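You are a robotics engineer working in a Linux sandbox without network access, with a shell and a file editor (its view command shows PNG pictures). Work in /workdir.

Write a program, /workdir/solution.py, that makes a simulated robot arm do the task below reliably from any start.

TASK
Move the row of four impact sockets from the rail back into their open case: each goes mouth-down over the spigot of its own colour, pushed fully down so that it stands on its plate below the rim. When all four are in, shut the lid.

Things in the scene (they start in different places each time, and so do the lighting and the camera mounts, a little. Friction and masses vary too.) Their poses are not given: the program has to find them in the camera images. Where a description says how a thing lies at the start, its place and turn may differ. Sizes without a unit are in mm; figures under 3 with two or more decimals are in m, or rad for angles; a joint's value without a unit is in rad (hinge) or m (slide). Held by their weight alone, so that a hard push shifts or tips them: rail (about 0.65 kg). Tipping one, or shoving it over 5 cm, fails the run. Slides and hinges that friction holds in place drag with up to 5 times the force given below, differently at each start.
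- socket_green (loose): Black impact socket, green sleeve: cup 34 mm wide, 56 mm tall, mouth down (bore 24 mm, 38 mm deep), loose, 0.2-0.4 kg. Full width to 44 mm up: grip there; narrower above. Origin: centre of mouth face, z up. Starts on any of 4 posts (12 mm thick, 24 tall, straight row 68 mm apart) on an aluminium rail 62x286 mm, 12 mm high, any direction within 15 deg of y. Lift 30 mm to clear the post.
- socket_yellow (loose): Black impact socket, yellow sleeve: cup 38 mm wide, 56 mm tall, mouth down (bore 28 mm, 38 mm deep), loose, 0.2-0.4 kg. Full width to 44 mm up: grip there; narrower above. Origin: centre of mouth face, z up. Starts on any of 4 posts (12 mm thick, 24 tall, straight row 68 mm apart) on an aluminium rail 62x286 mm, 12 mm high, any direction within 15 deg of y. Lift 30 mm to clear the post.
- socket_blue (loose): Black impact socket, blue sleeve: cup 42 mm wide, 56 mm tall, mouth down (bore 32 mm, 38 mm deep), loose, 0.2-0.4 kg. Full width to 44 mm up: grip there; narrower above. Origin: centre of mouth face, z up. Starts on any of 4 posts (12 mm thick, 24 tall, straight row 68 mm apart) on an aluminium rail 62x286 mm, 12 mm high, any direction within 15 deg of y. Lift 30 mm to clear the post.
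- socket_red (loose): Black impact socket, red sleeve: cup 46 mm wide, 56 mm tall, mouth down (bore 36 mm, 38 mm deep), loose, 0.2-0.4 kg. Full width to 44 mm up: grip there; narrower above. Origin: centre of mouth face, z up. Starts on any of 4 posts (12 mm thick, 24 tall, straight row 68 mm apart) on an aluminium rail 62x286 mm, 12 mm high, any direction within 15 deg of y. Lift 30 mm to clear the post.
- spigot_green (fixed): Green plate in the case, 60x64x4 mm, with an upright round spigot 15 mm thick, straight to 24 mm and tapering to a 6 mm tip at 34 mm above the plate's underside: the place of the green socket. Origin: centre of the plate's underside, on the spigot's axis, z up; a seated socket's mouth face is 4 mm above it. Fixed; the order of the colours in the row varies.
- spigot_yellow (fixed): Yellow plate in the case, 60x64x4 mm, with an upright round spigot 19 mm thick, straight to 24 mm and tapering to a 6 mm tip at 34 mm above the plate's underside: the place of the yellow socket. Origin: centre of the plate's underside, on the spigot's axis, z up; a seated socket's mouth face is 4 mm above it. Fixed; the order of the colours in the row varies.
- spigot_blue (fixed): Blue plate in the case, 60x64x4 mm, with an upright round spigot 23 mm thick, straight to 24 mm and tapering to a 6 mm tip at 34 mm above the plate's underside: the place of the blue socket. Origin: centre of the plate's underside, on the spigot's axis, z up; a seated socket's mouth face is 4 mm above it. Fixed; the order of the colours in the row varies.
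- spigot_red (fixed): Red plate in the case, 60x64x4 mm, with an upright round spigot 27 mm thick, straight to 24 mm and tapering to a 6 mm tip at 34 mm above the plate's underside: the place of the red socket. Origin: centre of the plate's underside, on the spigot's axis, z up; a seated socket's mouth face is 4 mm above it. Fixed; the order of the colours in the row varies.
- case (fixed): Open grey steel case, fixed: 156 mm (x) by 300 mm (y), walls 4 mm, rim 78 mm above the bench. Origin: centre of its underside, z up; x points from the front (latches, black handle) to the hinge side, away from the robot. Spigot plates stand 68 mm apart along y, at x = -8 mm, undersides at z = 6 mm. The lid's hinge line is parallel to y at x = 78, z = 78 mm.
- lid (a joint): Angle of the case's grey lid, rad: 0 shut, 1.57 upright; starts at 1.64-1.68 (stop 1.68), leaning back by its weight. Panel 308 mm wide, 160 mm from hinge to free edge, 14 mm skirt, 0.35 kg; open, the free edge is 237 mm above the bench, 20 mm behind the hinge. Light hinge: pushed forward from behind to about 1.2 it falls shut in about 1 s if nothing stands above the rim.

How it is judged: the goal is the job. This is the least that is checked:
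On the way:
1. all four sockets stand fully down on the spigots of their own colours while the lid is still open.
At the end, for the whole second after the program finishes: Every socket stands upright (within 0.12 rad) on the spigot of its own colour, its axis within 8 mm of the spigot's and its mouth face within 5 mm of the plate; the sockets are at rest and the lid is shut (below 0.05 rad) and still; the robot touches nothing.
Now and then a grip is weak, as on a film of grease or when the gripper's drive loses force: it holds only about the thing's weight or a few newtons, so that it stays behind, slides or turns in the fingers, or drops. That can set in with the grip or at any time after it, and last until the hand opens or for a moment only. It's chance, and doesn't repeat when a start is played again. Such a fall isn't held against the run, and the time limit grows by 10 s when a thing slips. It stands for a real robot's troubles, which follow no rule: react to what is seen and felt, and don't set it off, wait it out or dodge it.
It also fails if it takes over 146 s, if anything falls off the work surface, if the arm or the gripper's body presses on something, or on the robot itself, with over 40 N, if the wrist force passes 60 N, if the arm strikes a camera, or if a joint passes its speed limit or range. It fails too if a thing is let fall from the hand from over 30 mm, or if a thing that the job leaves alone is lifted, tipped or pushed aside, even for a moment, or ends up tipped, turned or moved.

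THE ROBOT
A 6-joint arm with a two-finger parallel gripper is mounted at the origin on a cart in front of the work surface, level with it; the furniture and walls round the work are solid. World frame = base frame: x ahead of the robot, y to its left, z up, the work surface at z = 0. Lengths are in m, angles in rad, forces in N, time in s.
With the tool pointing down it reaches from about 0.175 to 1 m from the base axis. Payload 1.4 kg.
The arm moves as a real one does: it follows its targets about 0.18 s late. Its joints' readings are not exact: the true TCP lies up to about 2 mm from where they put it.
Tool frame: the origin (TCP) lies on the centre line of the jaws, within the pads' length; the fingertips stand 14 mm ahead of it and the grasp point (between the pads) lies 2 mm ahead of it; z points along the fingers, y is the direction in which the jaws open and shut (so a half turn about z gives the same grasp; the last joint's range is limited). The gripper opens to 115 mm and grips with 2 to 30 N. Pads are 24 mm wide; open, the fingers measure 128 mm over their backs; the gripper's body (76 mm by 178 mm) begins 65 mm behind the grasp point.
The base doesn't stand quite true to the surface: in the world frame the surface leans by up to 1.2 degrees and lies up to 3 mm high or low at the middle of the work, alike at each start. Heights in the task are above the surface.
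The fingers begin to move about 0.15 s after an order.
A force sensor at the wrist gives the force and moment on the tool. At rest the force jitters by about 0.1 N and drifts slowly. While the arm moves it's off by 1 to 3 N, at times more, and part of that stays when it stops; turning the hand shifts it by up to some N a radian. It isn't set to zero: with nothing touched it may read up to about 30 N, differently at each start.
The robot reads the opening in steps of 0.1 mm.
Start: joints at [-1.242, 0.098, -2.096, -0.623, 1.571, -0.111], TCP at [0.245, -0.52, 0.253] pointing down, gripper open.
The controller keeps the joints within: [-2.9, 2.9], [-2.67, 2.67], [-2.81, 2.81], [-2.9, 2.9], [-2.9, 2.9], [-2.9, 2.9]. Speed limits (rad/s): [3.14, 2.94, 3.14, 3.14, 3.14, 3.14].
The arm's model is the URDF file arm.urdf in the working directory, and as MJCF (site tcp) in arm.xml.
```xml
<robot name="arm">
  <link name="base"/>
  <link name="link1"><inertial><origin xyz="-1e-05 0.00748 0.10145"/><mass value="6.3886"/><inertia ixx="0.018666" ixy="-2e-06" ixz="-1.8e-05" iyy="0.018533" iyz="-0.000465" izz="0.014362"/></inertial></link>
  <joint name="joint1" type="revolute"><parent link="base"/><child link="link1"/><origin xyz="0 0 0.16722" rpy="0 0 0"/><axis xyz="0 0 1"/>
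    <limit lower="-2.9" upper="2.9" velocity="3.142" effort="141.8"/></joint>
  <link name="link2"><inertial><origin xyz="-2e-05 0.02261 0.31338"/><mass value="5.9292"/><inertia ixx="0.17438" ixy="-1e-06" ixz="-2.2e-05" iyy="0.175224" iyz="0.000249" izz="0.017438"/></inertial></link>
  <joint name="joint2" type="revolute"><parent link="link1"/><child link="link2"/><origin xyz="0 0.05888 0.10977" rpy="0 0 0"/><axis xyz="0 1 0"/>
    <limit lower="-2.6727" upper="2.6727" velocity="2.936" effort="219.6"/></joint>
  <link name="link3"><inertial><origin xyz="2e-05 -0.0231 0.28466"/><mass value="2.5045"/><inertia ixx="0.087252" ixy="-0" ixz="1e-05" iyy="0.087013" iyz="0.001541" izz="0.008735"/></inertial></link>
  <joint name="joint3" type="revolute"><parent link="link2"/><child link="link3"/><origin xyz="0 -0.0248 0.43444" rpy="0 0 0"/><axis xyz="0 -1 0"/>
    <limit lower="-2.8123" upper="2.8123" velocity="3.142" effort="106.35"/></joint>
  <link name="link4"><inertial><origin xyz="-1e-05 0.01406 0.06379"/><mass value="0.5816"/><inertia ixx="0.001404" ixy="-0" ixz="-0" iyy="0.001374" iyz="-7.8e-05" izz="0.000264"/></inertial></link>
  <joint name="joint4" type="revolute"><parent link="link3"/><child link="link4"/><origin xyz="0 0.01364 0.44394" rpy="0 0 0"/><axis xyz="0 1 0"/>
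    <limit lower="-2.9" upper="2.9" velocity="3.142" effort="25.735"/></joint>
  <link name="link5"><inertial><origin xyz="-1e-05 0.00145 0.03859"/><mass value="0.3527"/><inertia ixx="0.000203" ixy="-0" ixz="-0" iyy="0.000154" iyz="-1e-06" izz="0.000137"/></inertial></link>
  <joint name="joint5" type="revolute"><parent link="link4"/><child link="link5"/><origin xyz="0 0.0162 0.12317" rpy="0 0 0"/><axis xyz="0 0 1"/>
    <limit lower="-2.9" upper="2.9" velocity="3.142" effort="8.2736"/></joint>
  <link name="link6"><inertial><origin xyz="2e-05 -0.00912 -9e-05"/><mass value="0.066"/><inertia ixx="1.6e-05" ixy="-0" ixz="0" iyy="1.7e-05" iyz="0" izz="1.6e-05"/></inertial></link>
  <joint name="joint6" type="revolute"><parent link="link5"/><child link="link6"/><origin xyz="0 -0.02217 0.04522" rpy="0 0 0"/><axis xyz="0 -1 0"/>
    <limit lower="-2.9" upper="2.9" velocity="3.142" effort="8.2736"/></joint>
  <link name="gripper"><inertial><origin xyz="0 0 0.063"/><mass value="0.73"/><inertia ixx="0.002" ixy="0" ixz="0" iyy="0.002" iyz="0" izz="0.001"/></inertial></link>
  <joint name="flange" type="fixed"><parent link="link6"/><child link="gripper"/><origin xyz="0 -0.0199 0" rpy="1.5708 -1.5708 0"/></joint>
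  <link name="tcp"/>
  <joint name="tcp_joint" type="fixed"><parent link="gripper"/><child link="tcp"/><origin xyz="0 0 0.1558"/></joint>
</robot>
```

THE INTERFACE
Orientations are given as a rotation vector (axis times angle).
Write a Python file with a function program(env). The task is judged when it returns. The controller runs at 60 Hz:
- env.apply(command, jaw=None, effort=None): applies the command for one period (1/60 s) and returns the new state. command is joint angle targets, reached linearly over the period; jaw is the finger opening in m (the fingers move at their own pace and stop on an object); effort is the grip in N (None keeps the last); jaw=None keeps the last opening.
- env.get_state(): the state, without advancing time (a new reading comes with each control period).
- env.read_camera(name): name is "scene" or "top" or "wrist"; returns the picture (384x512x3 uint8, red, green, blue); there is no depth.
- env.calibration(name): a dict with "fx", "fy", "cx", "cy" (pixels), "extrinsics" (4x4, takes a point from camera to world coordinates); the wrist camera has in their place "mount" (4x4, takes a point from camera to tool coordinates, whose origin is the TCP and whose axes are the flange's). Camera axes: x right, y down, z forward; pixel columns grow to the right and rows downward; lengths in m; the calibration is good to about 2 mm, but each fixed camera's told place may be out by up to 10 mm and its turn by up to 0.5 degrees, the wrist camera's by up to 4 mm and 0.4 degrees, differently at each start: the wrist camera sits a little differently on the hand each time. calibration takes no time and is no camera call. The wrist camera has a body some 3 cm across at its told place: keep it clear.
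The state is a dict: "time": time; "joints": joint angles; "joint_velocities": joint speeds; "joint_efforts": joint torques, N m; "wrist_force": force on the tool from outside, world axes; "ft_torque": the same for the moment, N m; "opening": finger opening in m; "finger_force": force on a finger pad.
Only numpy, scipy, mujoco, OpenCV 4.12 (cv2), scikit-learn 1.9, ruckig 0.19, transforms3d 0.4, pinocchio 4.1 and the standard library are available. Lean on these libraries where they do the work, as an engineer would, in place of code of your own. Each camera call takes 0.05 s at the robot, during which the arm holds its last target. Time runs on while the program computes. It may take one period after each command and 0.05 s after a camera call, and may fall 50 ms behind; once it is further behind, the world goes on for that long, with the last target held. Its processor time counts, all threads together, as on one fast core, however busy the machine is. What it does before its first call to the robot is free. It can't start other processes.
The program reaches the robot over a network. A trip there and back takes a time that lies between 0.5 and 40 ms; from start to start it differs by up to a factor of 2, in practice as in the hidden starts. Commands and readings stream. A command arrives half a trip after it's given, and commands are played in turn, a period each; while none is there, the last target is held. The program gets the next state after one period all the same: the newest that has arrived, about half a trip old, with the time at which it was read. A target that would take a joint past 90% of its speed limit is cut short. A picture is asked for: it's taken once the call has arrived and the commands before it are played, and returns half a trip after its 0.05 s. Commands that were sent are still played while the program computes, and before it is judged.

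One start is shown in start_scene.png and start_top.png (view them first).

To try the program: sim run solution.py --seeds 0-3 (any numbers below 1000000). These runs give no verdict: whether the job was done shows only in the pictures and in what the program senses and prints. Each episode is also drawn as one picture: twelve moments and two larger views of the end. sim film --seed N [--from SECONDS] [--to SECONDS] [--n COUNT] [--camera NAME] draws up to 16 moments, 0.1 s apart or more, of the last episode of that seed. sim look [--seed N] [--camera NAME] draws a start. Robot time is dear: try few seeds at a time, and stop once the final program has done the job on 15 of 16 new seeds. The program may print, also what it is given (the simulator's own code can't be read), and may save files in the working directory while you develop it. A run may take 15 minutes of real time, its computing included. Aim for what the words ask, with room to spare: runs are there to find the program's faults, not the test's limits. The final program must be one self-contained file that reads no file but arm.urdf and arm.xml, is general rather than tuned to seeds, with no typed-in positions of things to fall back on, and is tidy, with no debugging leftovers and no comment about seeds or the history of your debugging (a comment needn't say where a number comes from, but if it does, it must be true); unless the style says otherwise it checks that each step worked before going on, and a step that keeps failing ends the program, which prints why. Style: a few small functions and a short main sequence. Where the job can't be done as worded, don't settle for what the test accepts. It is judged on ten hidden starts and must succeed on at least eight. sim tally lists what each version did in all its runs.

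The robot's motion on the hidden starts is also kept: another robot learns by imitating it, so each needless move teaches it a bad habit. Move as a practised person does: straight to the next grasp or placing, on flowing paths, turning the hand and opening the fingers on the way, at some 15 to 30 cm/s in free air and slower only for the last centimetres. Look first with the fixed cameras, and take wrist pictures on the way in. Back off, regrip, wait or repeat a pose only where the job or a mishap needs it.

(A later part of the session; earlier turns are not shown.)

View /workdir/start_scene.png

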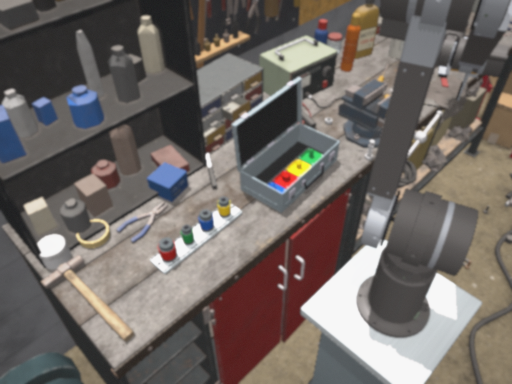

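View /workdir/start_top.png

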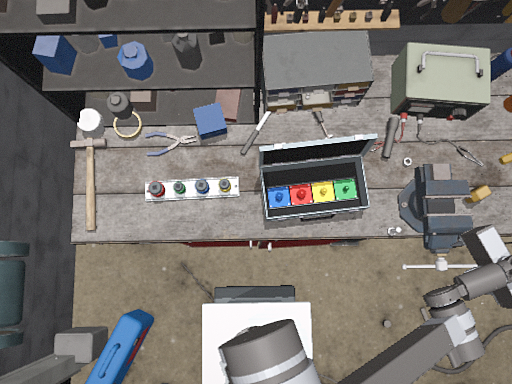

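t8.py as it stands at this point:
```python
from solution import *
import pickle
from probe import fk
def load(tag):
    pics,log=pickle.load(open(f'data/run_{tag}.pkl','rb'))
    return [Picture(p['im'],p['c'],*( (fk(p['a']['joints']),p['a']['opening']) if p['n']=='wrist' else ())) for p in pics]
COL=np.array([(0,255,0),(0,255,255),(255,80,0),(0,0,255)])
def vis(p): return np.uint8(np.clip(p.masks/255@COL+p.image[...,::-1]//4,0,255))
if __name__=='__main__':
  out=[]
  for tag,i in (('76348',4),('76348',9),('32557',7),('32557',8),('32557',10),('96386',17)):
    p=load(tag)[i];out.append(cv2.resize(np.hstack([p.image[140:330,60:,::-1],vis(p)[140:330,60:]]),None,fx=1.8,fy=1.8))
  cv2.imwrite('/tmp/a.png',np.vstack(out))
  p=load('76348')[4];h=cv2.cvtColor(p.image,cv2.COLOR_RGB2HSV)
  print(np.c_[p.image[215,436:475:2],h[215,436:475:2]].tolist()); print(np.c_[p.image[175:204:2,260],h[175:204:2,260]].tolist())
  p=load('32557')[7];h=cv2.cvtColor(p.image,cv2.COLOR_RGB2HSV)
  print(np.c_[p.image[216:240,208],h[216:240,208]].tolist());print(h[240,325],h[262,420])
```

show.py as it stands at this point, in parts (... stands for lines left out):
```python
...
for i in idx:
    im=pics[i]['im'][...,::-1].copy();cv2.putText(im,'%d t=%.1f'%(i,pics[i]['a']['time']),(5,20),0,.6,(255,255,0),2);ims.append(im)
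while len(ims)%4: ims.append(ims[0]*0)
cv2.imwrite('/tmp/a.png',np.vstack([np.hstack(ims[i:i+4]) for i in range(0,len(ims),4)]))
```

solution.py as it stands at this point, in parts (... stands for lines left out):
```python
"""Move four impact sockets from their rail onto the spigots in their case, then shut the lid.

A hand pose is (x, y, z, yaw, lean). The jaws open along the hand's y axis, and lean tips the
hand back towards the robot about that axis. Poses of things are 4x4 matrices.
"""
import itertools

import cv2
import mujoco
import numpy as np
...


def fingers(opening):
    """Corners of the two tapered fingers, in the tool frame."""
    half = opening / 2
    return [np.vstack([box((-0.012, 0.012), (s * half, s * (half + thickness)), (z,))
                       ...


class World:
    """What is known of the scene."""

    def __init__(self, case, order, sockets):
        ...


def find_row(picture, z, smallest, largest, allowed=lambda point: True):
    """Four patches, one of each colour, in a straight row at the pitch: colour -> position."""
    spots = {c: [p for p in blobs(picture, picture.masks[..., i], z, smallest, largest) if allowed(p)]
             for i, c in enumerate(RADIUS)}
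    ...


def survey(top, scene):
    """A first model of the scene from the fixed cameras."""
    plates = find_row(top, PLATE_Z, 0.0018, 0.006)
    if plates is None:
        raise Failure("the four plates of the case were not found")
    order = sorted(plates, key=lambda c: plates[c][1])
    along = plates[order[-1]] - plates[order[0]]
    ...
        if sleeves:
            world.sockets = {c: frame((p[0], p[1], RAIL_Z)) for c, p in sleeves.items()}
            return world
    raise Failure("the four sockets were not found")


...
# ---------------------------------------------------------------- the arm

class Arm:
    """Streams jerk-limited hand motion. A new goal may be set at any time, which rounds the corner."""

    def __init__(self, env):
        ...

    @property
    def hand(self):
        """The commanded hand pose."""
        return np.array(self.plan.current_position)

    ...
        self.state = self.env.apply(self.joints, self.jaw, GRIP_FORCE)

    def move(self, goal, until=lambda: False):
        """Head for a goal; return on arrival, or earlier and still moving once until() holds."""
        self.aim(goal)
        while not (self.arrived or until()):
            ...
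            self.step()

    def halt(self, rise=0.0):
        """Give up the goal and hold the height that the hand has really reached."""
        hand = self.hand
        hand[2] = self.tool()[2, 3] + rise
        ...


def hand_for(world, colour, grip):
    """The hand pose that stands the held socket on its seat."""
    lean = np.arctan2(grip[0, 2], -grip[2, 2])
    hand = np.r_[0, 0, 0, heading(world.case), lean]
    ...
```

```bash
cd /workdir; cp solution.py old_solution.py; cat > solution.py <<'E'
"""Move four impact sockets from their rail onto the spigots in their case, then shut the lid.

The fixed cameras give a first model of the scene, and wrist pictures taken on the way refine it.
A socket that slips is looked for, stood up on the bench if need be, and fetched again.

A hand pose is (x, y, z, yaw, lean): the jaws open along the hand's level y axis, and lean tips
the hand back about that axis. Poses of things are 4x4 matrices.
"""
import itertools

import cv2
import mujoco
import numpy as np
import ruckig
from scipy.spatial.transform import Rotation

cv2.setNumThreads(1)

RADIUS = {"green": 0.017, "yellow": 0.019, "blue": 0.021, "red": 0.023}
LENGTH, SLEEVE_MIDDLE = 0.056, 0.027
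PITCH, ROW_X, PLATE_Z, RAIL_Z = 0.068, -0.008, 0.010, 0.012
RIM_Z, HINGE_X, LID_LENGTH = 0.078, 0.078, 0.160

# Lowest hue, highest hue and least saturation, on OpenCV's scales.
HUES = {"green": (42, 84, 42), "yellow": (20, 35, 100), "blue": (87, 124, 75), "red": (-8, 6, 95)}
INK = dict(zip(HUES, (255 * np.eye(4)).tolist()))
NO_INK, ALL_INKS = [0] * 4, [255] * 4

LEAN = 0.26          # keeps the wrist camera off the open lid, and points it straight down
MAX_LEAN = 0.87
GRIP_Z = 0.032       # TCP above a gripped socket's mouth
GRIP_FORCE = 16.0
JAW_PLAY = 0.016     # opening beyond a socket's width
TRAVEL_Z = 0.145     # TCP height at which a held socket clears the rim, even if it has slid
FAST, CAREFUL, CREEP = 0.26, 0.04, 0.025
TOUCH = 6.0          # rise of the wrist force that counts as contact
ROOM = 0.005         # gap that a planned move should keep
PERIOD = 1 / 60
MAX_GRASPS = 7       # per socket; one that lies mouth-up in the case needs four


class Failure(Exception):
    """The job cannot be finished."""


class Mishap(Exception):
    """A socket is not where it should be, and has to be looked for near the hand."""


# ---------------------------------------------------------------- geometry

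def frame(position=(0, 0, 0), turn=(0, 0, 0)):
    pose = np.eye(4)
    pose[:3, :3] = cv2.Rodrigues(np.array(turn, float))[0]
    pose[:3, 3] = position
    return pose


def transform(pose, points):
    return np.asarray(points) @ pose[:3, :3].T + pose[:3, 3]


def local(pose, points):
    return (np.asarray(points) - pose[:3, 3]) @ pose[:3, :3]


def heading(pose):
    return np.arctan2(-pose[0, 1], pose[1, 1])


def distance(a, b):
    """Distance seen from above."""
    return np.hypot(a[0] - b[0], a[1] - b[1])


def middle(socket):
    return transform(socket, (0, 0, SLEEVE_MIDDLE))


def hand_frame(hand):
    return frame(hand[:3], (0, 0, hand[3])) @ frame(turn=(0, -hand[4], 0)) @ np.diag([1, -1, -1, 1])


def at_height(hand, z):
    return np.r_[hand[:2], z, hand[3:]]


def box(x, y, z):
    return np.array(list(itertools.product(x, y, z)), float)


def cylinder(radius, *heights):
    angle = np.linspace(0, 2 * np.pi, 20, endpoint=False)
    return np.vstack([np.c_[radius * np.cos(angle), radius * np.sin(angle), np.full(20, z)] for z in heights])


def fingers(opening):
    """Corners of the two tapered fingers, in the tool frame."""
    return [np.vstack([box((-0.012, 0.012), (side * opening / 2, side * (opening / 2 + thickness)), (z,))
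                       for z, thickness in ((0.014, 0.0065), (-0.063, 0.012))]) for side in (-1, 1)]


PLATE = box((-0.030, 0.030), (-0.032, 0.032), (0,))
SPIGOT = {c: np.vstack([cylinder(r - 0.0095, 0, 0.020), cylinder(0.003, 0.030)]) for c, r in RADIUS.items()}
SOCKET = {c: [(cylinder(r - 0.0018, 0, 0.011), NO_INK), (cylinder(r - 0.0004, 0.011, 0.043), INK[c]),
              (cylinder(r - 0.0018, 0.043, 0.044), NO_INK), (cylinder(r - 0.006, 0.044, LENGTH), NO_INK)]
          for c, r in RADIUS.items()}    # sections as the cameras show them, from the mouth up
WALLS = [box((s * 0.074, s * 0.078), (-0.150, 0.150), (0.006, RIM_Z)) for s in (-1, 1)] + \
        [box((-0.078, 0.078), (s * 0.146, s * 0.150), (0.006, RIM_Z)) for s in (-1, 1)]
OPEN_LID = [box((0.075, 0.100), (-0.154, 0.154), (RIM_Z, 0.240))] + \
           [box((0.064, 0.100), (s * 0.148, s * 0.154), (RIM_Z, 0.240)) for s in (-1, 1)]
RAIL = box((-0.031, 0.031), (-0.143, 0.143), (0, RAIL_Z))
HAND_BODY = np.vstack([box(np.linspace(-0.038, 0.038, 4), np.linspace(-0.089, 0.089, 13), (-0.063, -0.1, -0.14)),
                       box((0.060, 0.092), (0.011, 0.043), (-0.151, -0.119))])    # with the camera


class World:
    """What is known of the scene."""

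    def __init__(self, case, order):
        self.case = case
        self.order = order      # colours of the spigots along the case's y axis
        self.rail = None
        self.sockets = {}       # colour -> pose of each socket whose place is known
        self.first_views = {}   # fixed camera -> its picture of the start
        self.rail_seen = self.case_seen = False    # whether the wrist camera has measured them

    def seat(self, colour):
        return self.case @ frame((ROW_X, (self.order.index(colour) - 1.5) * PITCH, PLATE_Z))

    def in_case(self, point):
        return np.all(np.abs(local(self.case, point)[:2]) < (0.078, 0.150))

    def floor(self, point):
        return self.case[2, 3] + 0.006 if self.in_case(point) else self.rail[2, 3]

    def shift(self, offset):
        for pose in (self.case, self.rail, *self.sockets.values()):
            pose[:3, 3] += offset


# ---------------------------------------------------------------- pictures

def colour_masks(image):
    hue, saturation, value = cv2.split(cv2.cvtColor(image, cv2.COLOR_RGB2HSV))
    chroma = cv2.multiply(saturation, value, scale=1 / 255)
    masks, patch = [], np.ones((5, 5), np.uint8)
    for low, high, palest in HUES.values():
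        own = chroma & cv2.LUT(hue, np.uint8(255) * ((np.arange(256) - low) % 180 <= high - low))
        vivid = (own > 11) & ((saturation > palest) | (own > 50) | (value > 250))
        # Cutting at half the local chroma puts blurred edges in their true place.
        sharp = np.uint8(255) * (vivid & (own > cv2.dilate(own, patch) // 2))
        masks.append(cv2.morphologyEx(sharp, cv2.MORPH_CLOSE, patch) * vivid)
    return cv2.merge(masks)


class Picture:
    """A camera image with its colour masks and the camera's pose. Wrist pictures know the hand's too."""

    def __init__(self, image, calibration, tool=None, opening=None):
        self.image, self.masks, self.tool, self.opening = image, colour_masks(image), tool, opening
        self.pose = calibration["extrinsics"] if tool is None else tool @ calibration["mount"]
        self.eye = self.pose[:3, 3]
        self.focal = np.array([calibration["fx"], calibration["fy"]])
        self.centre = np.array([calibration["cx"], calibration["cy"]])

    def mask(self, colour):
        return self.masks[..., list(HUES).index(colour)].copy()

    def project(self, points):
        points = local(self.pose, points)
        return points[:, :2] / np.maximum(points[:, 2:], 0.01) * self.focal + self.centre

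    def on_plane(self, pixel, z):
        ray = self.pose[:3, :3] @ np.r_[(pixel - self.centre) / self.focal, 1]
        return self.eye + ray * (z - self.eye[2]) / ray[2]

    def outline(self, pose, points):
        return cv2.convexHull(self.project(transform(pose, points)).astype(np.float32))[:, 0]

    def sample(self, pixels):
        """Red, green and blue at fractional pixels."""
        return cv2.remap(self.image, np.float32(pixels)[None], None, cv2.INTER_LINEAR)[0].astype(float)

    def blobs(self, mask, z, smallest, largest):
        """Places, at height z, of the patches of a mask whose area (m^2) lies in a range."""
        bridge = 5 if self.tool is None else 15
        mask = cv2.morphologyEx(mask, cv2.MORPH_CLOSE, np.ones((bridge, bridge), np.uint8))
        found = []
        for left, top, width, height, pixels in cv2.connectedComponentsWithStats(mask)[2][1:]:
            if pixels >= 4:
                point = self.on_plane(np.array([left + (width - 1) / 2, top + (height - 1) / 2]), z)
                if smallest < pixels * (np.linalg.norm(point - self.eye) / self.focal[0]) ** 2 < largest:
                    found.append(point)
        return found


# A shape is a convex outline in a picture, with the ink that it leaves in the colour masks.

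def socket_shapes(picture, colour, pose):
    """A socket's sections, the farthest first."""
    eye = local(pose, picture.eye)[2]
    sections = sorted(SOCKET[colour], key=lambda section: -abs(section[0][[0, -1], 2].mean() - eye))
    return [(picture.outline(pose, points), ink) for points, ink in sections]


def plate_shapes(picture, world, colours):
    seats = {c: world.seat(c) for c in colours}
    return [(picture.outline(seats[c], PLATE), INK[c]) for c in colours] + \
           [(picture.outline(seats[c], SPIGOT[c]), INK[c]) for c in colours]


def wall_shapes(picture, world):
    return [(picture.outline(world.case, wall), NO_INK) for wall in WALLS]


def hand_shapes(picture):
    """The fingers and their roots, oversize because the wrist camera's place is only roughly known."""
    slack = box((-0.004, 0.004), (-0.004, 0.004), (0,))
    parts = [(finger[:, None] + slack).reshape(-1, 3) for finger in fingers(picture.opening)]
    parts.append(box((-0.016, 0.016), (-0.089, 0.089), (-0.058, -0.1)))
    return [(picture.outline(picture.tool, part), NO_INK) for part in parts]


def cover(size, shapes, grow=0):
    """A mask of the shapes, grown by some pixels."""
    mask = np.zeros(size[:2], np.uint8)
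    for outline, _ in shapes:
        cv2.fillConvexPoly(mask, np.int32(np.round(outline)), 255)
    return cv2.dilate(mask, np.ones((2 * grow + 1, 2 * grow + 1), np.uint8))


def paint(shapes, corner, size, scale):
    """The soft colour masks that shapes, later ones in front, give in a scaled window of the picture."""
    canvas = np.zeros((3 * size[0], 3 * size[1], 4), np.uint8)
    for outline, ink in shapes:
        pixels = (outline - corner + 0.5) * 3 * scale - 0.5
        cv2.fillConvexPoly(canvas, np.int32(np.round(16 * pixels)), ink, shift=4)
    return soften(cv2.resize(canvas, size[::-1], interpolation=cv2.INTER_AREA))


def soften(masks):
    return cv2.GaussianBlur(masks, (0, 0), 1.3).ravel() / np.float32(255)


def fit(picture, shapes_at, pose, spread, scales, inks, hidden, behind=()):
    """Adjust a pose, coarse to fine, until its shapes match the picture's masks.

    shapes_at(pose) gives the thing's shapes and those in front of it. spread is the uncertainty along
    and about the pose's own axes (0: fixed). Returns the pose and a mismatch between 0 and 1.
    """
    spread, free = np.array(spread), np.flatnonzero(spread)
    pixel = np.linalg.norm(pose[:3, 3] - picture.eye) / picture.focal[0]
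    points = np.vstack([outline for outline, _ in shapes_at(pose)[0]])
    margin = 1.5 * spread[:3].max() / pixel + 4
    corner, end = np.clip([points.min(0) - margin, points.max(0) + margin], 0, (512, 384)).astype(int)
    if min(end - corner) < 20:
        return pose, 1.0
    area = np.s_[corner[1]:end[1], corner[0]:end[0]]
    window = picture.masks[area] & np.uint8(inks) & ~cover(picture.masks.shape, hidden)[area][..., None]
    lever = np.repeat([1, np.ptp(points, axis=0).max() * pixel / 2], 3)
    shift, prior = np.zeros(6), 0.5 / spread[free] ** 2

    def drawn(x):
        own, front = shapes_at(pose @ frame(x[:3], x[3:]))
        return paint([*behind, *own, *front, *hidden], corner, size, scale)

    for scale in scales:
        seen = cv2.resize(window, None, fx=scale, fy=scale, interpolation=cv2.INTER_AREA)
        size, seen, steps = seen.shape[:2], soften(seen), np.diag(pixel / scale / lever)[free]
        for _ in range(3):
            slope = np.array([(drawn(shift + s) - drawn(shift - s)) / (2 * s.max()) for s in steps])
            shift[free] += np.linalg.solve(slope @ slope.T + np.diag(prior),
                                           slope @ (seen - drawn(shift)) - prior * shift[free])
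    best = pose @ frame(shift[:3], shift[3:])
    own, front = shapes_at(best)
    model, without = drawn(shift), paint([*behind, *front, *hidden], corner, size, scale)
    near = cv2.resize(cover(picture.masks.shape, own, 8)[area], size[::-1]).repeat(4) > 0
    effect = np.abs(model - without) + np.abs(seen - without)
    return best, (np.abs(model - seen)[near].sum() + 10) / (effect[near].sum() + 10)


# ---------------------------------------------------------------- measuring

def find_row(picture, z, smallest, largest, allowed=lambda point: True):
    """Four patches, one of each colour, in a straight row at the pitch: colour -> position."""
    spots = {c: list(filter(allowed, picture.blobs(picture.mask(c), z, smallest, largest))) for c in HUES}
    best, best_error = None, 0.02
    for first, second, third, last in itertools.permutations(HUES):
        for a, b in itertools.product(spots[first], spots[last]):
            row, error = {first: a, last: b}, abs(distance(a, b) - 3 * PITCH)
            if error < best_error and spots[second] and spots[third]:
                for colour, ideal in zip((second, third), np.linspace(a, b, 4)[1:3]):
                    row[colour] = min(spots[colour], key=lambda point: distance(point, ideal))
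                    error = max(error, distance(row[colour], ideal))
                if error < best_error:
                    best, best_error = row, error
    return best


def row_frame(row):
    """The pose on the bench of a row's centre, y along the row, and the row's colours in that order."""
    order = sorted(row, key=lambda colour: row[colour][1])
    along = row[order[-1]] - row[order[0]]
    return frame(np.mean(list(row.values()), 0) * (1, 1, 0), (0, 0, np.arctan2(-along[0], along[1]))), order


def survey(top, scene):
    """A first model of the scene from the fixed cameras."""
    plates = find_row(top, PLATE_Z, 0.0018, 0.009)
    if plates is None:
        raise Failure("the four plates of the case were not found")
    row, order = row_frame(plates)
    world = World(row @ frame((-ROW_X, 0, 0)), order)
    world.first_views = {"top": top, "scene": scene}
    for picture, z in ((top, RAIL_Z + 0.030), (scene, RAIL_Z + 0.012)):
        sleeves = find_row(picture, z, 0.00003, 0.0025, lambda point: not world.in_case(point))
        if sleeves:
            world.rail = row_frame(sleeves)[0]
            world.sockets = {c: frame((point[0], point[1], RAIL_Z)) for c, point in sleeves.items()}
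            return world
    raise Failure("the four sockets were not found")


def measure_case(picture, world, colour, grip):
    """Refine the case's pose from a wrist picture taken with a socket in the hand."""
    def shapes_at(case):
        trial = World(case, world.order)
        return plate_shapes(picture, trial, world.order), wall_shapes(picture, trial)

    hidden = hand_shapes(picture)
    for other, pose in {**world.sockets, colour: picture.tool @ grip}.items():
        hidden += [(outline, NO_INK) for outline, _ in socket_shapes(picture, other, pose)]
    case, mismatch = fit(picture, shapes_at, world.case, (0.015, 0.015, 0.008, 0, 0, 0.05), (0.12, 0.4),
                         ALL_INKS, hidden)
    print('case', case[:3, 3], heading(case), mismatch)  #DEV
    if mismatch < 0.22:
        world.case, world.case_seen = case, True


def fit_socket(picture, world, colour, pose, spread, held=False, scales=(0.25, 0.7)):
    """Fit one socket, with the plate of its colour and the case's walls in their places."""
    behind, walls, front = plate_shapes(picture, world, [colour]), wall_shapes(picture, world), []
    sunk = world.in_case(middle(pose)) and middle(pose)[2] < 0.06
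    (front if sunk else behind).extend(walls)
    return fit(picture, lambda trial: (socket_shapes(picture, colour, trial), front), pose, spread, scales,
               INK[colour], [] if held else hand_shapes(picture), behind)


def measure_standing(picture, world, colour):
    """Refine the place of a socket that should stand on the rail."""
    guess = world.sockets[colour]
    near = cover(picture.masks.shape, [(picture.outline(guess, cylinder(RADIUS[colour] + 0.03, 0.011, 0.043)), None)])
    spots = picture.blobs(picture.mask(colour) & near, guess[2, 3] + 0.032, 0.00003, 0.004)
    for x, y, _ in sorted(spots, key=lambda spot: distance(spot, guess[:3, 3]))[:2]:
        pose, mismatch = fit_socket(picture, world, colour, frame((x, y, guess[2, 3])), (0.008, 0.008, 0.003, 0, 0, 0))
        print('standing', colour, pose[:3, 3], mismatch)  #DEV
        if mismatch < 0.35:
            if not world.rail_seen:     # the fixed camera's error is common to all that it saw
                world.shift(pose[:3, 3] - guess[:3, 3])
            world.sockets[colour], world.rail_seen = pose, True
            return
    raise Mishap(f"the {colour} socket is not standing where it was seen")


def measure_held(picture, world, colour, grip):
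    """The pose in the tool frame of the socket in the hand; the expected grip if the picture is unclear."""
    for slid in (0, 0.016):
        pose, mismatch = fit_socket(picture, world, colour, picture.tool @ grip @ frame((0, 0, -slid)),
                                    (0.008, 0.004, 0.008, 0, 0.15, 0), held=True)
        print('held', colour, (np.linalg.inv(picture.tool @ grip) @ pose)[:3, 3], pose[:3, 2], mismatch)  #DEV
        if mismatch < 0.22:
            return np.linalg.inv(picture.tool) @ pose
    return grip


def on_seat(world, colour, pose):
    x, y, z = local(world.seat(colour), pose[:3, 3])
    return np.hypot(x, y) < 0.009 and z < 0.012 and pose[2, 2] > 0.97


def looks_seated(picture, world, colour):
    pose, mismatch = fit_socket(picture, world, colour, world.seat(colour), (0.006, 0.006, 0.004, 0, 0, 0))
    print('seated', colour, local(world.seat(colour), pose[:3, 3]), mismatch)  #DEV
    return mismatch < 0.45 and on_seat(world, colour, pose)


def right_way_round(picture, colour, pose):
    """The sleeve looks alike from both ends: tell the head by its dark drive hole or its narrower outline."""
    flipped = pose @ frame((0, 0, 2 * SLEEVE_MIDDLE), (np.pi, 0, 0))
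    sight = local(pose, picture.eye) - (0, 0, SLEEVE_MIDDLE)
    sight /= np.linalg.norm(sight)

    def shade(socket, points):
        return picture.sample(picture.project(transform(socket, points)))

    if abs(sight[2]) > 0.8:
        towards, away = (pose, flipped) if sight[2] > 0 else (flipped, pose)
        hole, face = (shade(towards, cylinder(r, LENGTH)).sum(1) + 1 for r in (0.004, 0.010))
        print('hole', np.median(hole / face))  #DEV
        return towards if np.median(hole / face) < 0.8 else away

    side = np.cross(sight, (0, 0, 1)) / np.hypot(*sight[:2])

    def edge(radius, z):
        """Contrast across the two flanks of one end, if it had that radius."""
        inner, outer = (shade(pose, [s * r * side + (0, 0, z + d) for s in (-1, 1) for d in np.linspace(-3e-3, 3e-3, 5)])
                        for r in (radius - 0.0018, radius + 0.0018))
        return np.abs(inner - outer).sum()

    wide, narrow, low, high = RADIUS[colour] - 0.0018, RADIUS[colour] - 0.006, 0.005, 0.049
    print('edges', edge(wide, low) + edge(narrow, high), edge(narrow, low) + edge(wide, high))  #DEV
    return pose if edge(wide, low) + edge(narrow, high) > edge(narrow, low) + edge(wide, high) else flipped


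def fit_fallen(picture, world, colour, spot):
    """The pose of a socket that may lie any way round near a spot, or None."""
    spread, trials = (0.012, 0.012, 0.012, 0.4, 0.4, 0), []
    pixel = picture.project(spot[None])[0]
    attitudes = [(0, 0), *itertools.product((0, 45, 90, 135), (90, 45, -45))]
    for height, (bearing, tilt) in itertools.product((0.025, 0.07), np.radians(attitudes)):
        start = frame(picture.on_plane(pixel, world.floor(spot) + height), (0, 0, bearing)) @ \
            frame(turn=(0, tilt, 0)) @ frame((0, 0, -SLEEVE_MIDDLE))
        trials.append(fit_socket(picture, world, colour, start, spread, scales=(0.2, 0.4)))
        if trials[-1][1] < 0.06:
            break
    pose = right_way_round(picture, colour, min(trials, key=lambda trial: trial[1])[0])
    pose, mismatch = fit_socket(picture, world, colour, pose, spread)
    centre = middle(pose)
    lowest = min(transform(pose, points)[:, 2].min() for points, _ in SOCKET[colour]) - world.floor(centre)
    print('fallen', colour, centre, pose[:3, 2], 'low', round(lowest, 4), mismatch, len(trials))  #DEV
    if mismatch > 0.3 or not -0.025 < lowest < 0.09:
        return None
    if lowest < 0.007:      # it rests on the floor, which tells its distance better than its size does
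        pose[:3, 3] += (picture.eye - centre) * lowest / (centre[2] - picture.eye[2])
    return pose


def search(picture, world, colour, near):
    """The pose of a lost socket in a wrist picture, or None."""
    seat = world.seat(colour)[:3, 3]
    if distance(seat, near) < 0.08 and looks_seated(picture, world, colour):
        return world.seat(colour)
    known = cover(picture.masks.shape, plate_shapes(picture, world, [colour]) + hand_shapes(picture), 4)
    spots = picture.blobs(picture.mask(colour) & ~known, 0.025, 0.0001, 0.005)
    spots = sorted(spots, key=lambda spot: distance(spot, near))[:2] + [seat] * int(distance(seat, near) < 0.12)
    for spot in spots:
        pose = fit_fallen(picture, world, colour, spot)
        if pose is not None:
            return pose
    return None


def new_spots(arm, world, colour):
    """Places where the fixed cameras see the colour now but did not at the start."""
    spots = []
    for camera, first in world.first_views.items():
        picture = arm.look(camera)
        old = cv2.dilate(first.mask(colour), np.ones((5, 5), np.uint8))
        spots += picture.blobs(picture.mask(colour) & ~old, 0.025, 0.0002, 0.003)
    return spots


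def lid_angle(picture, world):
    """The angle at which the lid's side edges best follow edges in a wrist picture."""
    def contrast(angle):
        lid = world.case @ frame((HINGE_X, 0, RIM_Z), (0, angle, 0))
        along = np.linspace(-LID_LENGTH, -0.03, 30)

        def flank(y):
            pixels = [picture.project(transform(lid, box(along, (y + d,), (0.002,)))) for d in (-0.002, 0.002)]
            inside = np.all((pixels[0] > 6) & (pixels[0] < (505, 310)), axis=1)
            return np.mean(np.minimum(np.abs(picture.sample(pixels[0]) - picture.sample(pixels[1])).sum(1), 90) * inside)

        return sum(max(flank(side * 0.154 + slack) for slack in (-0.002, 0, 0.002)) for side in (-1, 1))

    return max(np.arange(0, 1.3, 0.05), key=contrast)


# ---------------------------------------------------------------- planning

def arm_room(hand):
    """How far the arm is from its limits with the hand in a pose, and points along its last link."""
    axis = hand_frame(hand)[:3, 2]
    wrist = hand[:3] - 0.198 * axis
    bearing = np.arctan2(wrist[1], wrist[0]) - np.arcsin(0.064 / np.hypot(*wrist[:2]))
    outward = np.array([np.cos(bearing), np.sin(bearing), 0])
    link = -axis[2] * outward + (0, 0, axis @ outward)
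    joint4 = wrist - 0.168 * link / np.linalg.norm(link)
    elbow = np.hypot(joint4 @ outward, joint4[2] - 0.277) - 0.150
    return min(elbow, joint4[2] - 0.07, 2.4 - abs(hand[3] - bearing)), np.linspace(wrist, joint4, 4)


def clearance(world, hand, opening, ignore=None):
    """The least gap between the hand and the things round it, with extra margins for its larger parts."""
    def to_box(points, corners):
        return np.maximum(corners.min(0) - points, points - corners.max(0)).max(1)

    def to_cylinder(points, radius, height):
        return np.maximum(np.hypot(points[:, 0], points[:, 1]) - radius, np.abs(points[:, 2] - height / 2) - height / 2)

    room, link = arm_room(hand)
    if room < 0:
        return room - 0.01
    tips = np.vstack([np.linspace(f[:4], f[4:], 7).reshape(-1, 3) for f in fingers(opening)])
    tips = np.vstack([tips, tips[::2] * (0, 1, 1), tips[1::2] * (0, 1, 1)])
    points = np.vstack([transform(hand_frame(hand), np.vstack([tips, HAND_BODY])), link])
    margin = np.repeat([0, 0.004, 0.04], [len(tips), len(HAND_BODY), len(link)])
    in_case, on_rail = local(world.case, points), local(world.rail, points)
    gaps = [to_box(in_case, solid) for solid in WALLS + OPEN_LID]
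    if points[:, 2].min() < 0.11:
        gaps += [points[:, 2] - world.floor(hand[:3]) + 0.003, to_box(on_rail, RAIL)]
        for colour, y in zip(world.order, (np.arange(4) - 1.5) * PITCH):
            gaps.append(to_cylinder(in_case - (ROW_X, y, 0), RADIUS[colour] - 0.0095, 0.038))
            gaps.append(to_cylinder(on_rail - (0, y, 0), 0.006, 0.036))
        gaps += [to_cylinder(local(pose, points), RADIUS[c], LENGTH) for c, pose in world.sockets.items() if c != ignore]
    return (np.min(gaps, 0) - margin).min()


def descent_clearance(world, hand, opening, ignore=None, enough=0.0):
    """The clearance on the way straight down to a pose; the check ends once it is below enough."""
    gap = np.inf
    for z in np.linspace(hand[2], TRAVEL_Z, 4):
        gap = min(gap, clearance(world, at_height(hand, z), opening, ignore))
        if gap < enough:
            break
    return gap


def held_by_ends(grip):
    return abs(grip[1, 2]) > 0.7


def grip_width(colour, grip):
    return LENGTH if held_by_ends(grip) else 2 * RADIUS[colour]


def upright_lean(grip):
    """The hand's lean at which the socket in it stands mouth-down."""
    return np.arctan2(grip[0, 2], -grip[2, 2])


def fits_in_case(grip):
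    return not held_by_ends(grip) and abs(upright_lean(grip) - LEAN) < 0.09


def resting_lean(grip):
    """The quarter turns that a held socket still lacks when set down as well as may be, and the lean for it."""
    if held_by_ends(grip):
        return 1, 0.0
    for quarters in (0, 1, -1, 2):
        lean = (upright_lean(grip) + quarters * np.pi / 2 + np.pi) % (2 * np.pi) - np.pi
        if abs(lean) < MAX_LEAN:
            return abs(quarters), lean


def grasp_options(world, colour, direct):
    """Grasps of a socket as (cost, hand, grip): those that allow it to go straight into the case, or the others."""
    socket = world.sockets[colour]
    axis, yaws = socket[:3, 2], heading(world.case) + np.radians(np.arange(-170, 171, 10))
    leans = [LEAN + np.arctan2(axis[0], axis[2])] if direct and axis[2] > 0.9999 else LEAN + 0.13 * np.arange(-8, 5)
    for yaw, lean in itertools.product(yaws, leans):
        across = abs(axis @ (-np.sin(yaw), np.cos(yaw), 0))
        if 0.15 < across < 0.93:
            continue
        tool = hand_frame((0, 0, 0, yaw, lean))
        if fits_in_case(tool.T @ socket) != direct:
            continue
        by_ends = across > 0.5
        regrasps = 0 if direct else 1 + resting_lean(tool.T @ socket)[0]
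        for backoff in [0.017 - RADIUS[colour]] if by_ends else (0, 0.005, 0.010):
            point = transform(socket, (0, 0, LENGTH / 2 if by_ends else GRIP_Z)) - backoff * tool[:3, 2]
            cost = 0.002 * (regrasps + by_ends) + 0.001 * abs(yaw - heading(world.case)) + 0.1 * abs(backoff)
            yield cost + 0.005 * across * (not by_ends), np.r_[point, yaw, lean], tool.T @ frame(-point) @ socket


def plan_grasp(world, colour):
    """The hand pose that best weighs room against regrasps and turns, and the socket's pose in the hand."""
    best, best_score = None, -np.inf
    for direct in (True, False):
        for cost, hand, grip in sorted(grasp_options(world, colour, direct), key=lambda option: option[0]):
            if ROOM - cost <= best_score:
                break
            gap = descent_clearance(world, hand, grip_width(colour, grip) + JAW_PLAY, colour, -0.004)
            score = min(gap, ROOM) + 5 * min(gap, 0) - cost
            if gap > -0.004 and score > best_score:
                best, best_score = (hand, grip), score
        if best_score > 0.001:
            break
    if best is None:
        raise Failure(f"the hand has no room to grasp the {colour} socket")
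    print('grasp', best[0], round(best_score, 4), fits_in_case(best[1]), resting_lean(best[1]))  #DEV
    hand, grip = best
    squeezed = grip[:3, 2] * ((0, 1, 0) if held_by_ends(grip) else (1, 0, 1))     # the pads square it up
    squeezed /= np.linalg.norm(squeezed)
    side = np.array([1, 0, 0] if held_by_ends(grip) else [0, -1, 0])
    grip = frame(transform(grip, (0, 0, GRIP_Z)) - GRIP_Z * squeezed)
    grip[:3, :3] = np.c_[np.cross(side, squeezed), side, squeezed]
    return hand, grip


def plan_set_down(world, colour, grip, start):
    """A hand pose that sets the held socket on clear bench beside the rail, with room for the next grasp."""
    quarters, lean = resting_lean(grip)
    held = hand_frame((0, 0, 0, 0, lean)) @ grip
    height = -min(transform(held, points)[:, 2].min() for points, _ in SOCKET[colour])
    rail_y = local(world.case, world.rail[:3, 3])[1]
    spots = transform(world.case, box(np.linspace(-0.05, 0.08, 7), rail_y + np.linspace(-0.12, 0.09, 8) * np.sign(rail_y), (0,)))
    spots = [s for s in spots if abs(local(world.rail, s)[0]) > 0.08 and abs(local(world.case, s)[1]) > 0.22]
    options = [np.r_[x, y, world.rail[2, 3] + height, yaw, lean]
               for (x, y, _), yaw in itertools.product(spots, np.radians(np.arange(-135, 136, 22.5)))]
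    for hand in sorted(options, key=lambda hand: distance(hand, start) + 0.05 * abs(hand[3] - start[3])):
        leans = (lean, 0.78, -0.78) if quarters else (lean,)
        poses = [np.r_[hand[:2], max(hand[2], 0.025), hand[3], other] for other in leans]
        poses.append(np.r_[hand[:2], GRIP_Z + 0.01, heading(world.case), LEAN])
        if all(descent_clearance(world, pose, 2 * RADIUS[colour] + JAW_PLAY) > ROOM for pose in poses):
            print('set down', hand, quarters)  #DEV
            return hand
    raise Failure(f"there is no clear place to stand the {colour} socket up")


def seated_hand(world, colour, grip):
    """The hand pose that stands the held socket on its seat."""
    hand = np.r_[0, 0, 0, heading(world.case), upright_lean(grip)]
    hand[:3] = world.seat(colour)[:3, 3] - (hand_frame(hand) @ grip)[:3, 3]
    return hand


def plan_via(world, start, goal):
    """A pose to pass on the way if the straight way runs too near the lid or the arm's base, else None."""
    def gap(*poses):
        way = np.vstack([np.linspace(a, b, 10 // (len(poses) - 1), endpoint=False) for a, b in zip(poses, poses[1:])])
        return min(clearance(world, hand, 0.06) for hand in way[1:])

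    enough = min(2 * ROOM, clearance(world, start, 0.06), clearance(world, goal, 0.06)) - 0.002
    best, best_gap = None, gap(start, goal)
    for turn, swerve, share in itertools.product((None, 0, 1), (0.02, -0.03, 0.04, -0.06, 0.07, 0.11), (0.3, 0.7)):
        if best_gap >= enough:
            break
        via = start + np.repeat([share, share if turn is None else turn], (3, 2)) * (goal - start)
        via[:3] -= swerve * world.case[:3, 0]
        via_gap = gap(start, via, goal)
        if via_gap > best_gap:
            best, best_gap = via, via_gap
    if best is not None or best_gap < enough: print('via', best, best_gap, enough)  #DEV
    return best


def viewpoint(world, spot, z):
    """A hand pose from which the wrist camera looks down on a spot, or None if there is none."""
    for back, lean in ((0.02, LEAN), (0.05, LEAN), (0.0, 0.0), (0.08, LEAN), (-0.03, 0.0), (0.11, LEAN)):
        hand = np.r_[spot[:2] - back * world.case[:2, 0], z, heading(world.case), lean]
        beyond_lid = local(world.case, hand[:3])[0] > 0.1
        if not beyond_lid and clearance(world, hand, 0.09) > ROOM:
            return hand
    return None


# ---------------------------------------------------------------- the arm

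class Arm:
    """Streams jerk-limited hand motion. A new goal may be set at any time, which rounds the corner."""

    def __init__(self, env):
        self.model = mujoco.MjModel.from_xml_path("arm.xml")
        self.data = mujoco.MjData(self.model)
        self.generator = ruckig.Ruckig(5, PERIOD)
        self.plan, self.next = ruckig.InputParameter(5), ruckig.OutputParameter(5)
        self.plan.max_velocity = [FAST, FAST, FAST, 1.2, 1.0]
        self.plan.max_acceleration = [0.8, 0.8, 0.9, 3.0, 3.0]
        self.plan.max_jerk = [6.0, 6.0, 9.0, 20.0, 20.0]
        self.env, self.state = env, env.get_state()
        self.joints = np.array(self.state["joints"])
        tool = self.tool()
        self.plan.current_position = [*tool[:3, 3], heading(tool @ np.diag([1, -1, -1, 1])), 0]
        self.jaw = None
        self.aim(self.hand)

    @property
    def hand(self):
        """The commanded hand pose."""
        return np.array(self.plan.current_position)

    def tool(self, joints=None):
        """The tool's pose at the given joint angles, or at the measured ones."""
        self.data.qpos[:] = self.state["joints"] if joints is None else joints
        mujoco.mj_kinematics(self.model, self.data)
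        pose = frame(self.data.site_xpos[0])
        pose[:3, :3] = self.data.site_xmat[0].reshape(3, 3)
        return pose

    def aim(self, goal, sink=None):
        """Set the goal. Height is gained at once but lost evenly on the way, or at the speed sink."""
        timed, free = ruckig.Synchronization.Time, ruckig.Synchronization.No
        position, velocity = ruckig.ControlInterface.Position, ruckig.ControlInterface.Velocity
        even = sink is None and goal[2] < self.hand[2] - 0.001
        self.plan.per_dof_synchronization = [timed, timed, timed if even else free, timed, timed]
        self.plan.per_dof_control_interface = [position, position, velocity if sink else position, position, position]
        self.plan.target_position = list(goal)
        self.plan.target_velocity = [0, 0, -(sink or 0), 0, 0]
        self.arrived = False

    def step(self):
        self.arrived = self.generator.update(self.plan, self.next) == ruckig.Result.Finished
        self.next.pass_to_input(self.plan)
        wanted, jacobian = hand_frame(self.hand), np.zeros((6, 6))
        for _ in range(2):
            tool = self.tool(self.joints)
            mujoco.mj_comPos(self.model, self.data)
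            mujoco.mj_jacSite(self.model, self.data, jacobian[:3], jacobian[3:], 0)
            turn = Rotation.from_matrix(wanted[:3, :3] @ tool[:3, :3].T).as_rotvec()
            self.joints = self.joints + np.linalg.solve(jacobian, np.r_[wanted[:3, 3] - tool[:3, 3], turn])
        self.state = self.env.apply(self.joints, self.jaw, GRIP_FORCE)

    def move(self, goal, until=lambda: False):
        """Head for a goal; return on arrival, or earlier and still moving once until() holds."""
        self.aim(goal)
        while not (self.arrived or until()):
            self.step()

    def rise(self, z, far_enough):
        self.move(at_height(self.hand, z), lambda: self.hand[2] > far_enough)

    def near(self, goal, reach):
        return distance(self.hand, goal) < reach and np.abs(self.hand - goal)[3:].max() < 5 * reach

    def wait(self, seconds, until=lambda: False):
        for _ in range(round(seconds / PERIOD)):
            if until():
                break
            self.step()

    def halt(self):
        """Give up the goal and hold the height that the hand has really reached."""
        self.plan.current_position = at_height(self.hand, self.tool()[2, 3]).tolist()
        self.plan.current_velocity = self.plan.current_acceleration = [0.0] * 5
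        self.aim(self.hand)

    def lower(self, goal, speed, slow_for=0.0, until=lambda: False):
        """Go down to a goal, slowing to a speed for the last stretch; stop and return True on contact."""
        forces = []
        while not (forces and self.arrived and self.hand[2] < goal[2] + 1e-4):
            left = self.hand[2] - goal[2]
            self.aim(goal, np.clip(3.5 * (left - slow_for), speed, FAST) if left > 0.1 * speed else None)
            self.step()
            forces.append(self.state["wrist_force"][2])
            if min(forces[-2:]) - np.median(forces[-45:]) > TOUCH or until():
                self.halt()
                return True
        return False

    def grip(self, width):
        self.jaw = width - 0.009
        self.wait(0.8, lambda: self.state["finger_force"] > 0.6 * GRIP_FORCE and self.state["opening"] < width + 0.003)

    def holds(self, width):
        return self.state["opening"] > width - 0.005

    def release(self, width):
        self.jaw = width + JAW_PLAY
        self.wait(0.6, lambda: self.state["opening"] > width + 0.002)

    def look(self, camera="wrist"):
        before, image = self.env.get_state(), self.env.read_camera(camera)
        self.state = after = self.env.get_state()
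        if camera != "wrist":
            return Picture(image, self.env.calibration(camera))
        # The picture is taken at the start of the call's 0.05 s.
        share = 1 - 0.05 / max(after["time"] - before["time"], 0.05)
        joints = (1 - share) * before["joints"] + share * after["joints"]
        return Picture(image, self.env.calibration(camera), self.tool(joints), before["opening"])


# ---------------------------------------------------------------- the steps

def travel(arm, world, goal, until=lambda: False):
    via = plan_via(world, at_height(arm.hand, max(arm.hand[2], goal[2])), goal)
    if via is not None:
        arm.move(via, lambda: arm.near(via, 0.04) or until())
    arm.move(goal, until)


def carry(arm, world, width, goal, until):
    travel(arm, world, goal, lambda: until() or not arm.holds(width))
    if not arm.holds(width):
        raise Mishap("the socket slipped out of the hand")


def pick(arm, world, colour, from_rail):
    """Grasp a socket and start to lift it. Returns its expected pose in the tool frame."""
    grasp, grip = plan_grasp(world, colour)
    width = grip_width(colour, grip)
    arm.jaw = width + JAW_PLAY
    travel(arm, world, at_height(grasp, TRAVEL_Z), lambda: arm.near(grasp, 0.045 if from_rail else 0.01))
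    if from_rail:
        before = world.sockets[colour][:3, 3].copy()
        measure_standing(arm.look(), world, colour)
        grasp[:3] += world.sockets[colour][:3, 3] - before
        arm.move(at_height(grasp, TRAVEL_Z), lambda: arm.near(grasp, 0.03))
    blocked = arm.lower(grasp, CAREFUL, 0.0 if from_rail else 0.05)
    if blocked and arm.hand[2] > grasp[2] + 0.008:
        raise Mishap("the fingers met something on the way down")
    arm.grip(width)
    del world.sockets[colour]
    arm.move(at_height(grasp, TRAVEL_Z), lambda: arm.hand[2] > (0.095 if from_rail else 0.13) or not arm.holds(width))
    if not arm.holds(width):
        raise Mishap("the socket stayed behind")
    return grip


def insert(arm, world, colour, grip):
    """Lower the held socket over its spigot until it stands on the plate. False if it sticks on the way."""
    width, seated = grip_width(colour, grip), seated_hand(world, colour, grip)
    above = at_height(seated, max(TRAVEL_Z, seated[2] + 0.09))
    arm.move(above, lambda: arm.near(above, 0.02) or not arm.holds(width))
    arm.lower(at_height(seated, seated[2] - 0.009), CREEP, 0.009, lambda: not arm.holds(width))
    print('touch', round(arm.hand[2] - seated[2], 4), arm.state['time'])  #DEV
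    if not arm.holds(width):
        raise Mishap("the socket slipped out of the hand")
    return arm.hand[2] < seated[2] + 0.012 or looks_seated(arm.look(), world, colour)


def measure_again(arm, world, colour, grip):
    """Measure the case and the held socket at rest, with the socket drawn back from the plates."""
    arm.rise(TRAVEL_Z + 0.02, TRAVEL_Z)
    view = viewpoint(world, transform(world.seat(colour), (-0.01, 0, 0)), TRAVEL_Z + 0.02)
    carry(arm, world, grip_width(colour, grip), arm.hand if view is None else view, lambda: False)
    arm.wait(0.2)
    picture = arm.look()
    grip = measure_held(picture, world, colour, grip)
    measure_case(picture, world, colour, grip)
    if not world.case_seen:
        raise Failure("the plates in the case could not be measured")
    return grip


def place(arm, world, colour, grip):
    """Carry the held socket to its spigot and seat it. Returns the grip if it has to be set down instead."""
    width, start = grip_width(colour, grip), arm.hand
    above = at_height(seated_hand(world, colour, grip), TRAVEL_Z)
    carry(arm, world, width, above, lambda: distance(arm.hand, start) > 0.02)
    grip = measure_held(arm.look(), world, colour, grip)
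    if not fits_in_case(grip):
        return grip
    above = at_height(seated_hand(world, colour, grip), TRAVEL_Z)
    carry(arm, world, width, above, lambda: arm.near(above, 0.035))
    if not world.case_seen:
        measure_case(arm.look(), world, colour, grip)
    if not (world.case_seen and insert(arm, world, colour, grip)):
        grip = measure_again(arm, world, colour, grip)
        if not (fits_in_case(grip) and insert(arm, world, colour, grip)):
            return grip
    arm.release(width)
    arm.rise(TRAVEL_Z, 0.10)
    if not looks_seated(arm.look(), world, colour):
        raise Mishap("the socket does not look seated")
    world.sockets[colour] = world.seat(colour)
    return None


def set_down(arm, world, colour, grip):
    """Set the held socket on the bench, as near upright as the grip allows, to be grasped afresh."""
    width = grip_width(colour, grip)
    arm.rise(TRAVEL_Z, 0.13)
    hand = plan_set_down(world, colour, grip, arm.hand)
    carry(arm, world, width, at_height(hand, TRAVEL_Z), lambda: arm.near(hand, 0.01))
    arm.lower(at_height(hand, hand[2] - 0.012), CREEP, 0.02, lambda: not arm.holds(width))
    arm.release(width)
    return middle(hand_frame(arm.hand) @ grip)


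def find(arm, world, colour, near):
    """Look for a socket, first near a given spot, until it is seen from straight above."""
    world.sockets.pop(colour, None)
    arm.jaw = 0.09 if arm.hand[2] > 0.1 else arm.jaw
    arm.rise(TRAVEL_Z, 0.11)
    arm.jaw = 0.09
    views = [(near, TRAVEL_Z)]
    for count in range(6):
        spot, z = views.pop(0)
        view = viewpoint(world, spot, z)
        if view is not None:
            travel(arm, world, view)
            arm.wait(0.3)
            pose = search(arm.look(), world, colour, spot)
            if pose is not None and distance(middle(pose), spot) < 0.04:
                world.sockets[colour] = pose
                return
            if pose is not None:
                views.insert(0, (middle(pose), TRAVEL_Z))
        if not views:
            spots = sorted(new_spots(arm, world, colour), key=lambda other: distance(other, near))
            aside = transform(frame(near, (0, 0, heading(world.case))), (0, 0.12 * (-1) ** count, 0))
            views = [(other, TRAVEL_Z) for other in spots[:1]] + [(aside, 0.22)]
    raise Failure(f"the {colour} socket is nowhere within reach")


def stow(arm, world, colour):
    """Get one socket onto its spigot, wherever it goes in between."""
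    for attempt in range(MAX_GRASPS):
        near = middle(world.sockets[colour])
        try:
            grip = pick(arm, world, colour, from_rail=attempt == 0)
            if fits_in_case(grip):
                grip = place(arm, world, colour, grip)
            if grip is not None:
                find(arm, world, colour, set_down(arm, world, colour, grip))
        except Mishap as mishap:
            print(f"{colour}: {mishap}")
            find(arm, world, colour, near if colour in world.sockets else arm.tool()[:3, 3])
        if on_seat(world, colour, world.sockets[colour]):
            return
    raise Failure(f"the {colour} socket is not seated after {MAX_GRASPS} grasps")


def shut_lid(arm, world):
    """Reach over the lid's free edge and draw it forward until it falls."""
    def behind(angle, gap):
        lid = world.case @ frame((HINGE_X, 0, RIM_Z), (0, angle, 0))
        return np.r_[transform(lid, (0.012 - LID_LENGTH, 0, gap)), heading(world.case), 0.4]

    for angle in (1.15, 0.95):
        start = behind(1.68, 0.033)
        over = at_height(start, start[2] + 0.055)
        arm.rise(over[2], 0.12)
        arm.jaw = 0.03
        arm.rise(over[2], 0.185)
        arm.move(over, lambda: arm.near(over, 0.012))
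        arm.move(start, lambda: arm.hand[2] < start[2] + 0.012)
        arm.move(behind(angle, 0.015))
        arm.wait(1.0)
        picture = arm.look()
        inside = cover(picture.masks.shape, plate_shapes(picture, world, world.order)) > 0
        showing = picture.masks.any(axis=2)[inside].mean()
        print('lid', lid_angle(picture, world), showing)  #DEV
        if showing < 0.1 and lid_angle(picture, world) < 0.2:
            return
    raise Failure("the lid did not fall shut")


def program(env):
    arm = Arm(env)
    try:
        world = survey(arm.look("top"), arm.look("scene"))
        for colour in sorted(RADIUS, key=lambda c: distance(world.sockets[c][:3, 3], world.case[:3, 3])):
            stow(arm, world, colour)
        shut_lid(arm, world)
        print("done: four sockets seated and the lid shut")
    except Failure as failure:
        print(f"stopped: {failure}")
E
cat > t10.py <<'E'
from t8 import *
import time
np.set_printoptions(precision=3,suppress=True,linewidth=200)
D={'84570':((.4921,-.1774,-.0066),-.0525,'yellow',['blue','red','green']),'01885':((.4646,.1827,.0044),-.0236,'blue',['green','yellow','red']),'26885':((.4771,-.1614,-.0046),-.0619,'blue',['green','yellow','red']),'77399':((.4948,.2307,.0028),.0611,'yellow',['red','blue','green'])}
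rows=[]
for tag,(p,h,c0,cs) in D.items():
    P=load(tag);w=survey(P[0],P[1]);print('==',tag); measure_standing(P[2],w,c0); w.case=frame(p,(0,0,h)); w.sockets[c0]=w.seat(c0)
    r=[]
    for i,c in zip((7,9,11),cs):
        t=time.process_time(); del w.sockets[c]; q=search(P[i],w,c,P[i].tool[:3,3]); t1=time.process_time()
        im=cv2.resize(P[i].image[...,::-1],None,fx=4,fy=4,interpolation=cv2.INTER_CUBIC); u=np.array([256,192])
        if q is not None:
            for o,_ in socket_shapes(P[i],c,q): cv2.polylines(im,[np.int32((o+.5)*4)],True,(255,0,255),1)
            cv2.circle(im,np.int32(P[i].project(transform(q,[(0,0,.056)]))[0]*4),6,(255,255,0),-1)
            u=P[i].project(middle(q)[None])[0]; w.sockets[c]=q
            try:
                g,grip=plan_grasp(w,c);t2=time.process_time(); s=w.sockets.pop(c); plan_set_down(w,c,grip,g)
            except Failure as e: print(e);t2=time.process_time()
            w.sockets.pop(c,None)
            print('   times',round(t1-t,2),round(t2-t1,2),round(time.process_time()-t2,2))
        r.append(cv2.getRectSubPix(im,(420,420),tuple(map(float,u*4))))
    rows.append(np.vstack(r))
cv2.imwrite('/tmp/a.png',np.hstack(rows))
P=load('96386');w=survey(P[0],P[1]);w.case=frame((0.4439,0.2459,0.0006),(0,0,-.1093));print([lid_angle(p,w) for p in P[18:]])
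P=load('91512');w=survey(P[0],P[1]);w.case=frame((0.474,-.18,-0.002),(0,0,.0225));print([lid_angle(p,w) for p in P[18:]])
P=load('76348');w=survey(P[0],P[1]);w.case=frame((0.490,-.1507,0.004),(0,0,.122));print([lid_angle(p,w) for p in P[18:]])
E
OMP_NUM_THREADS=1 python t10.py
```

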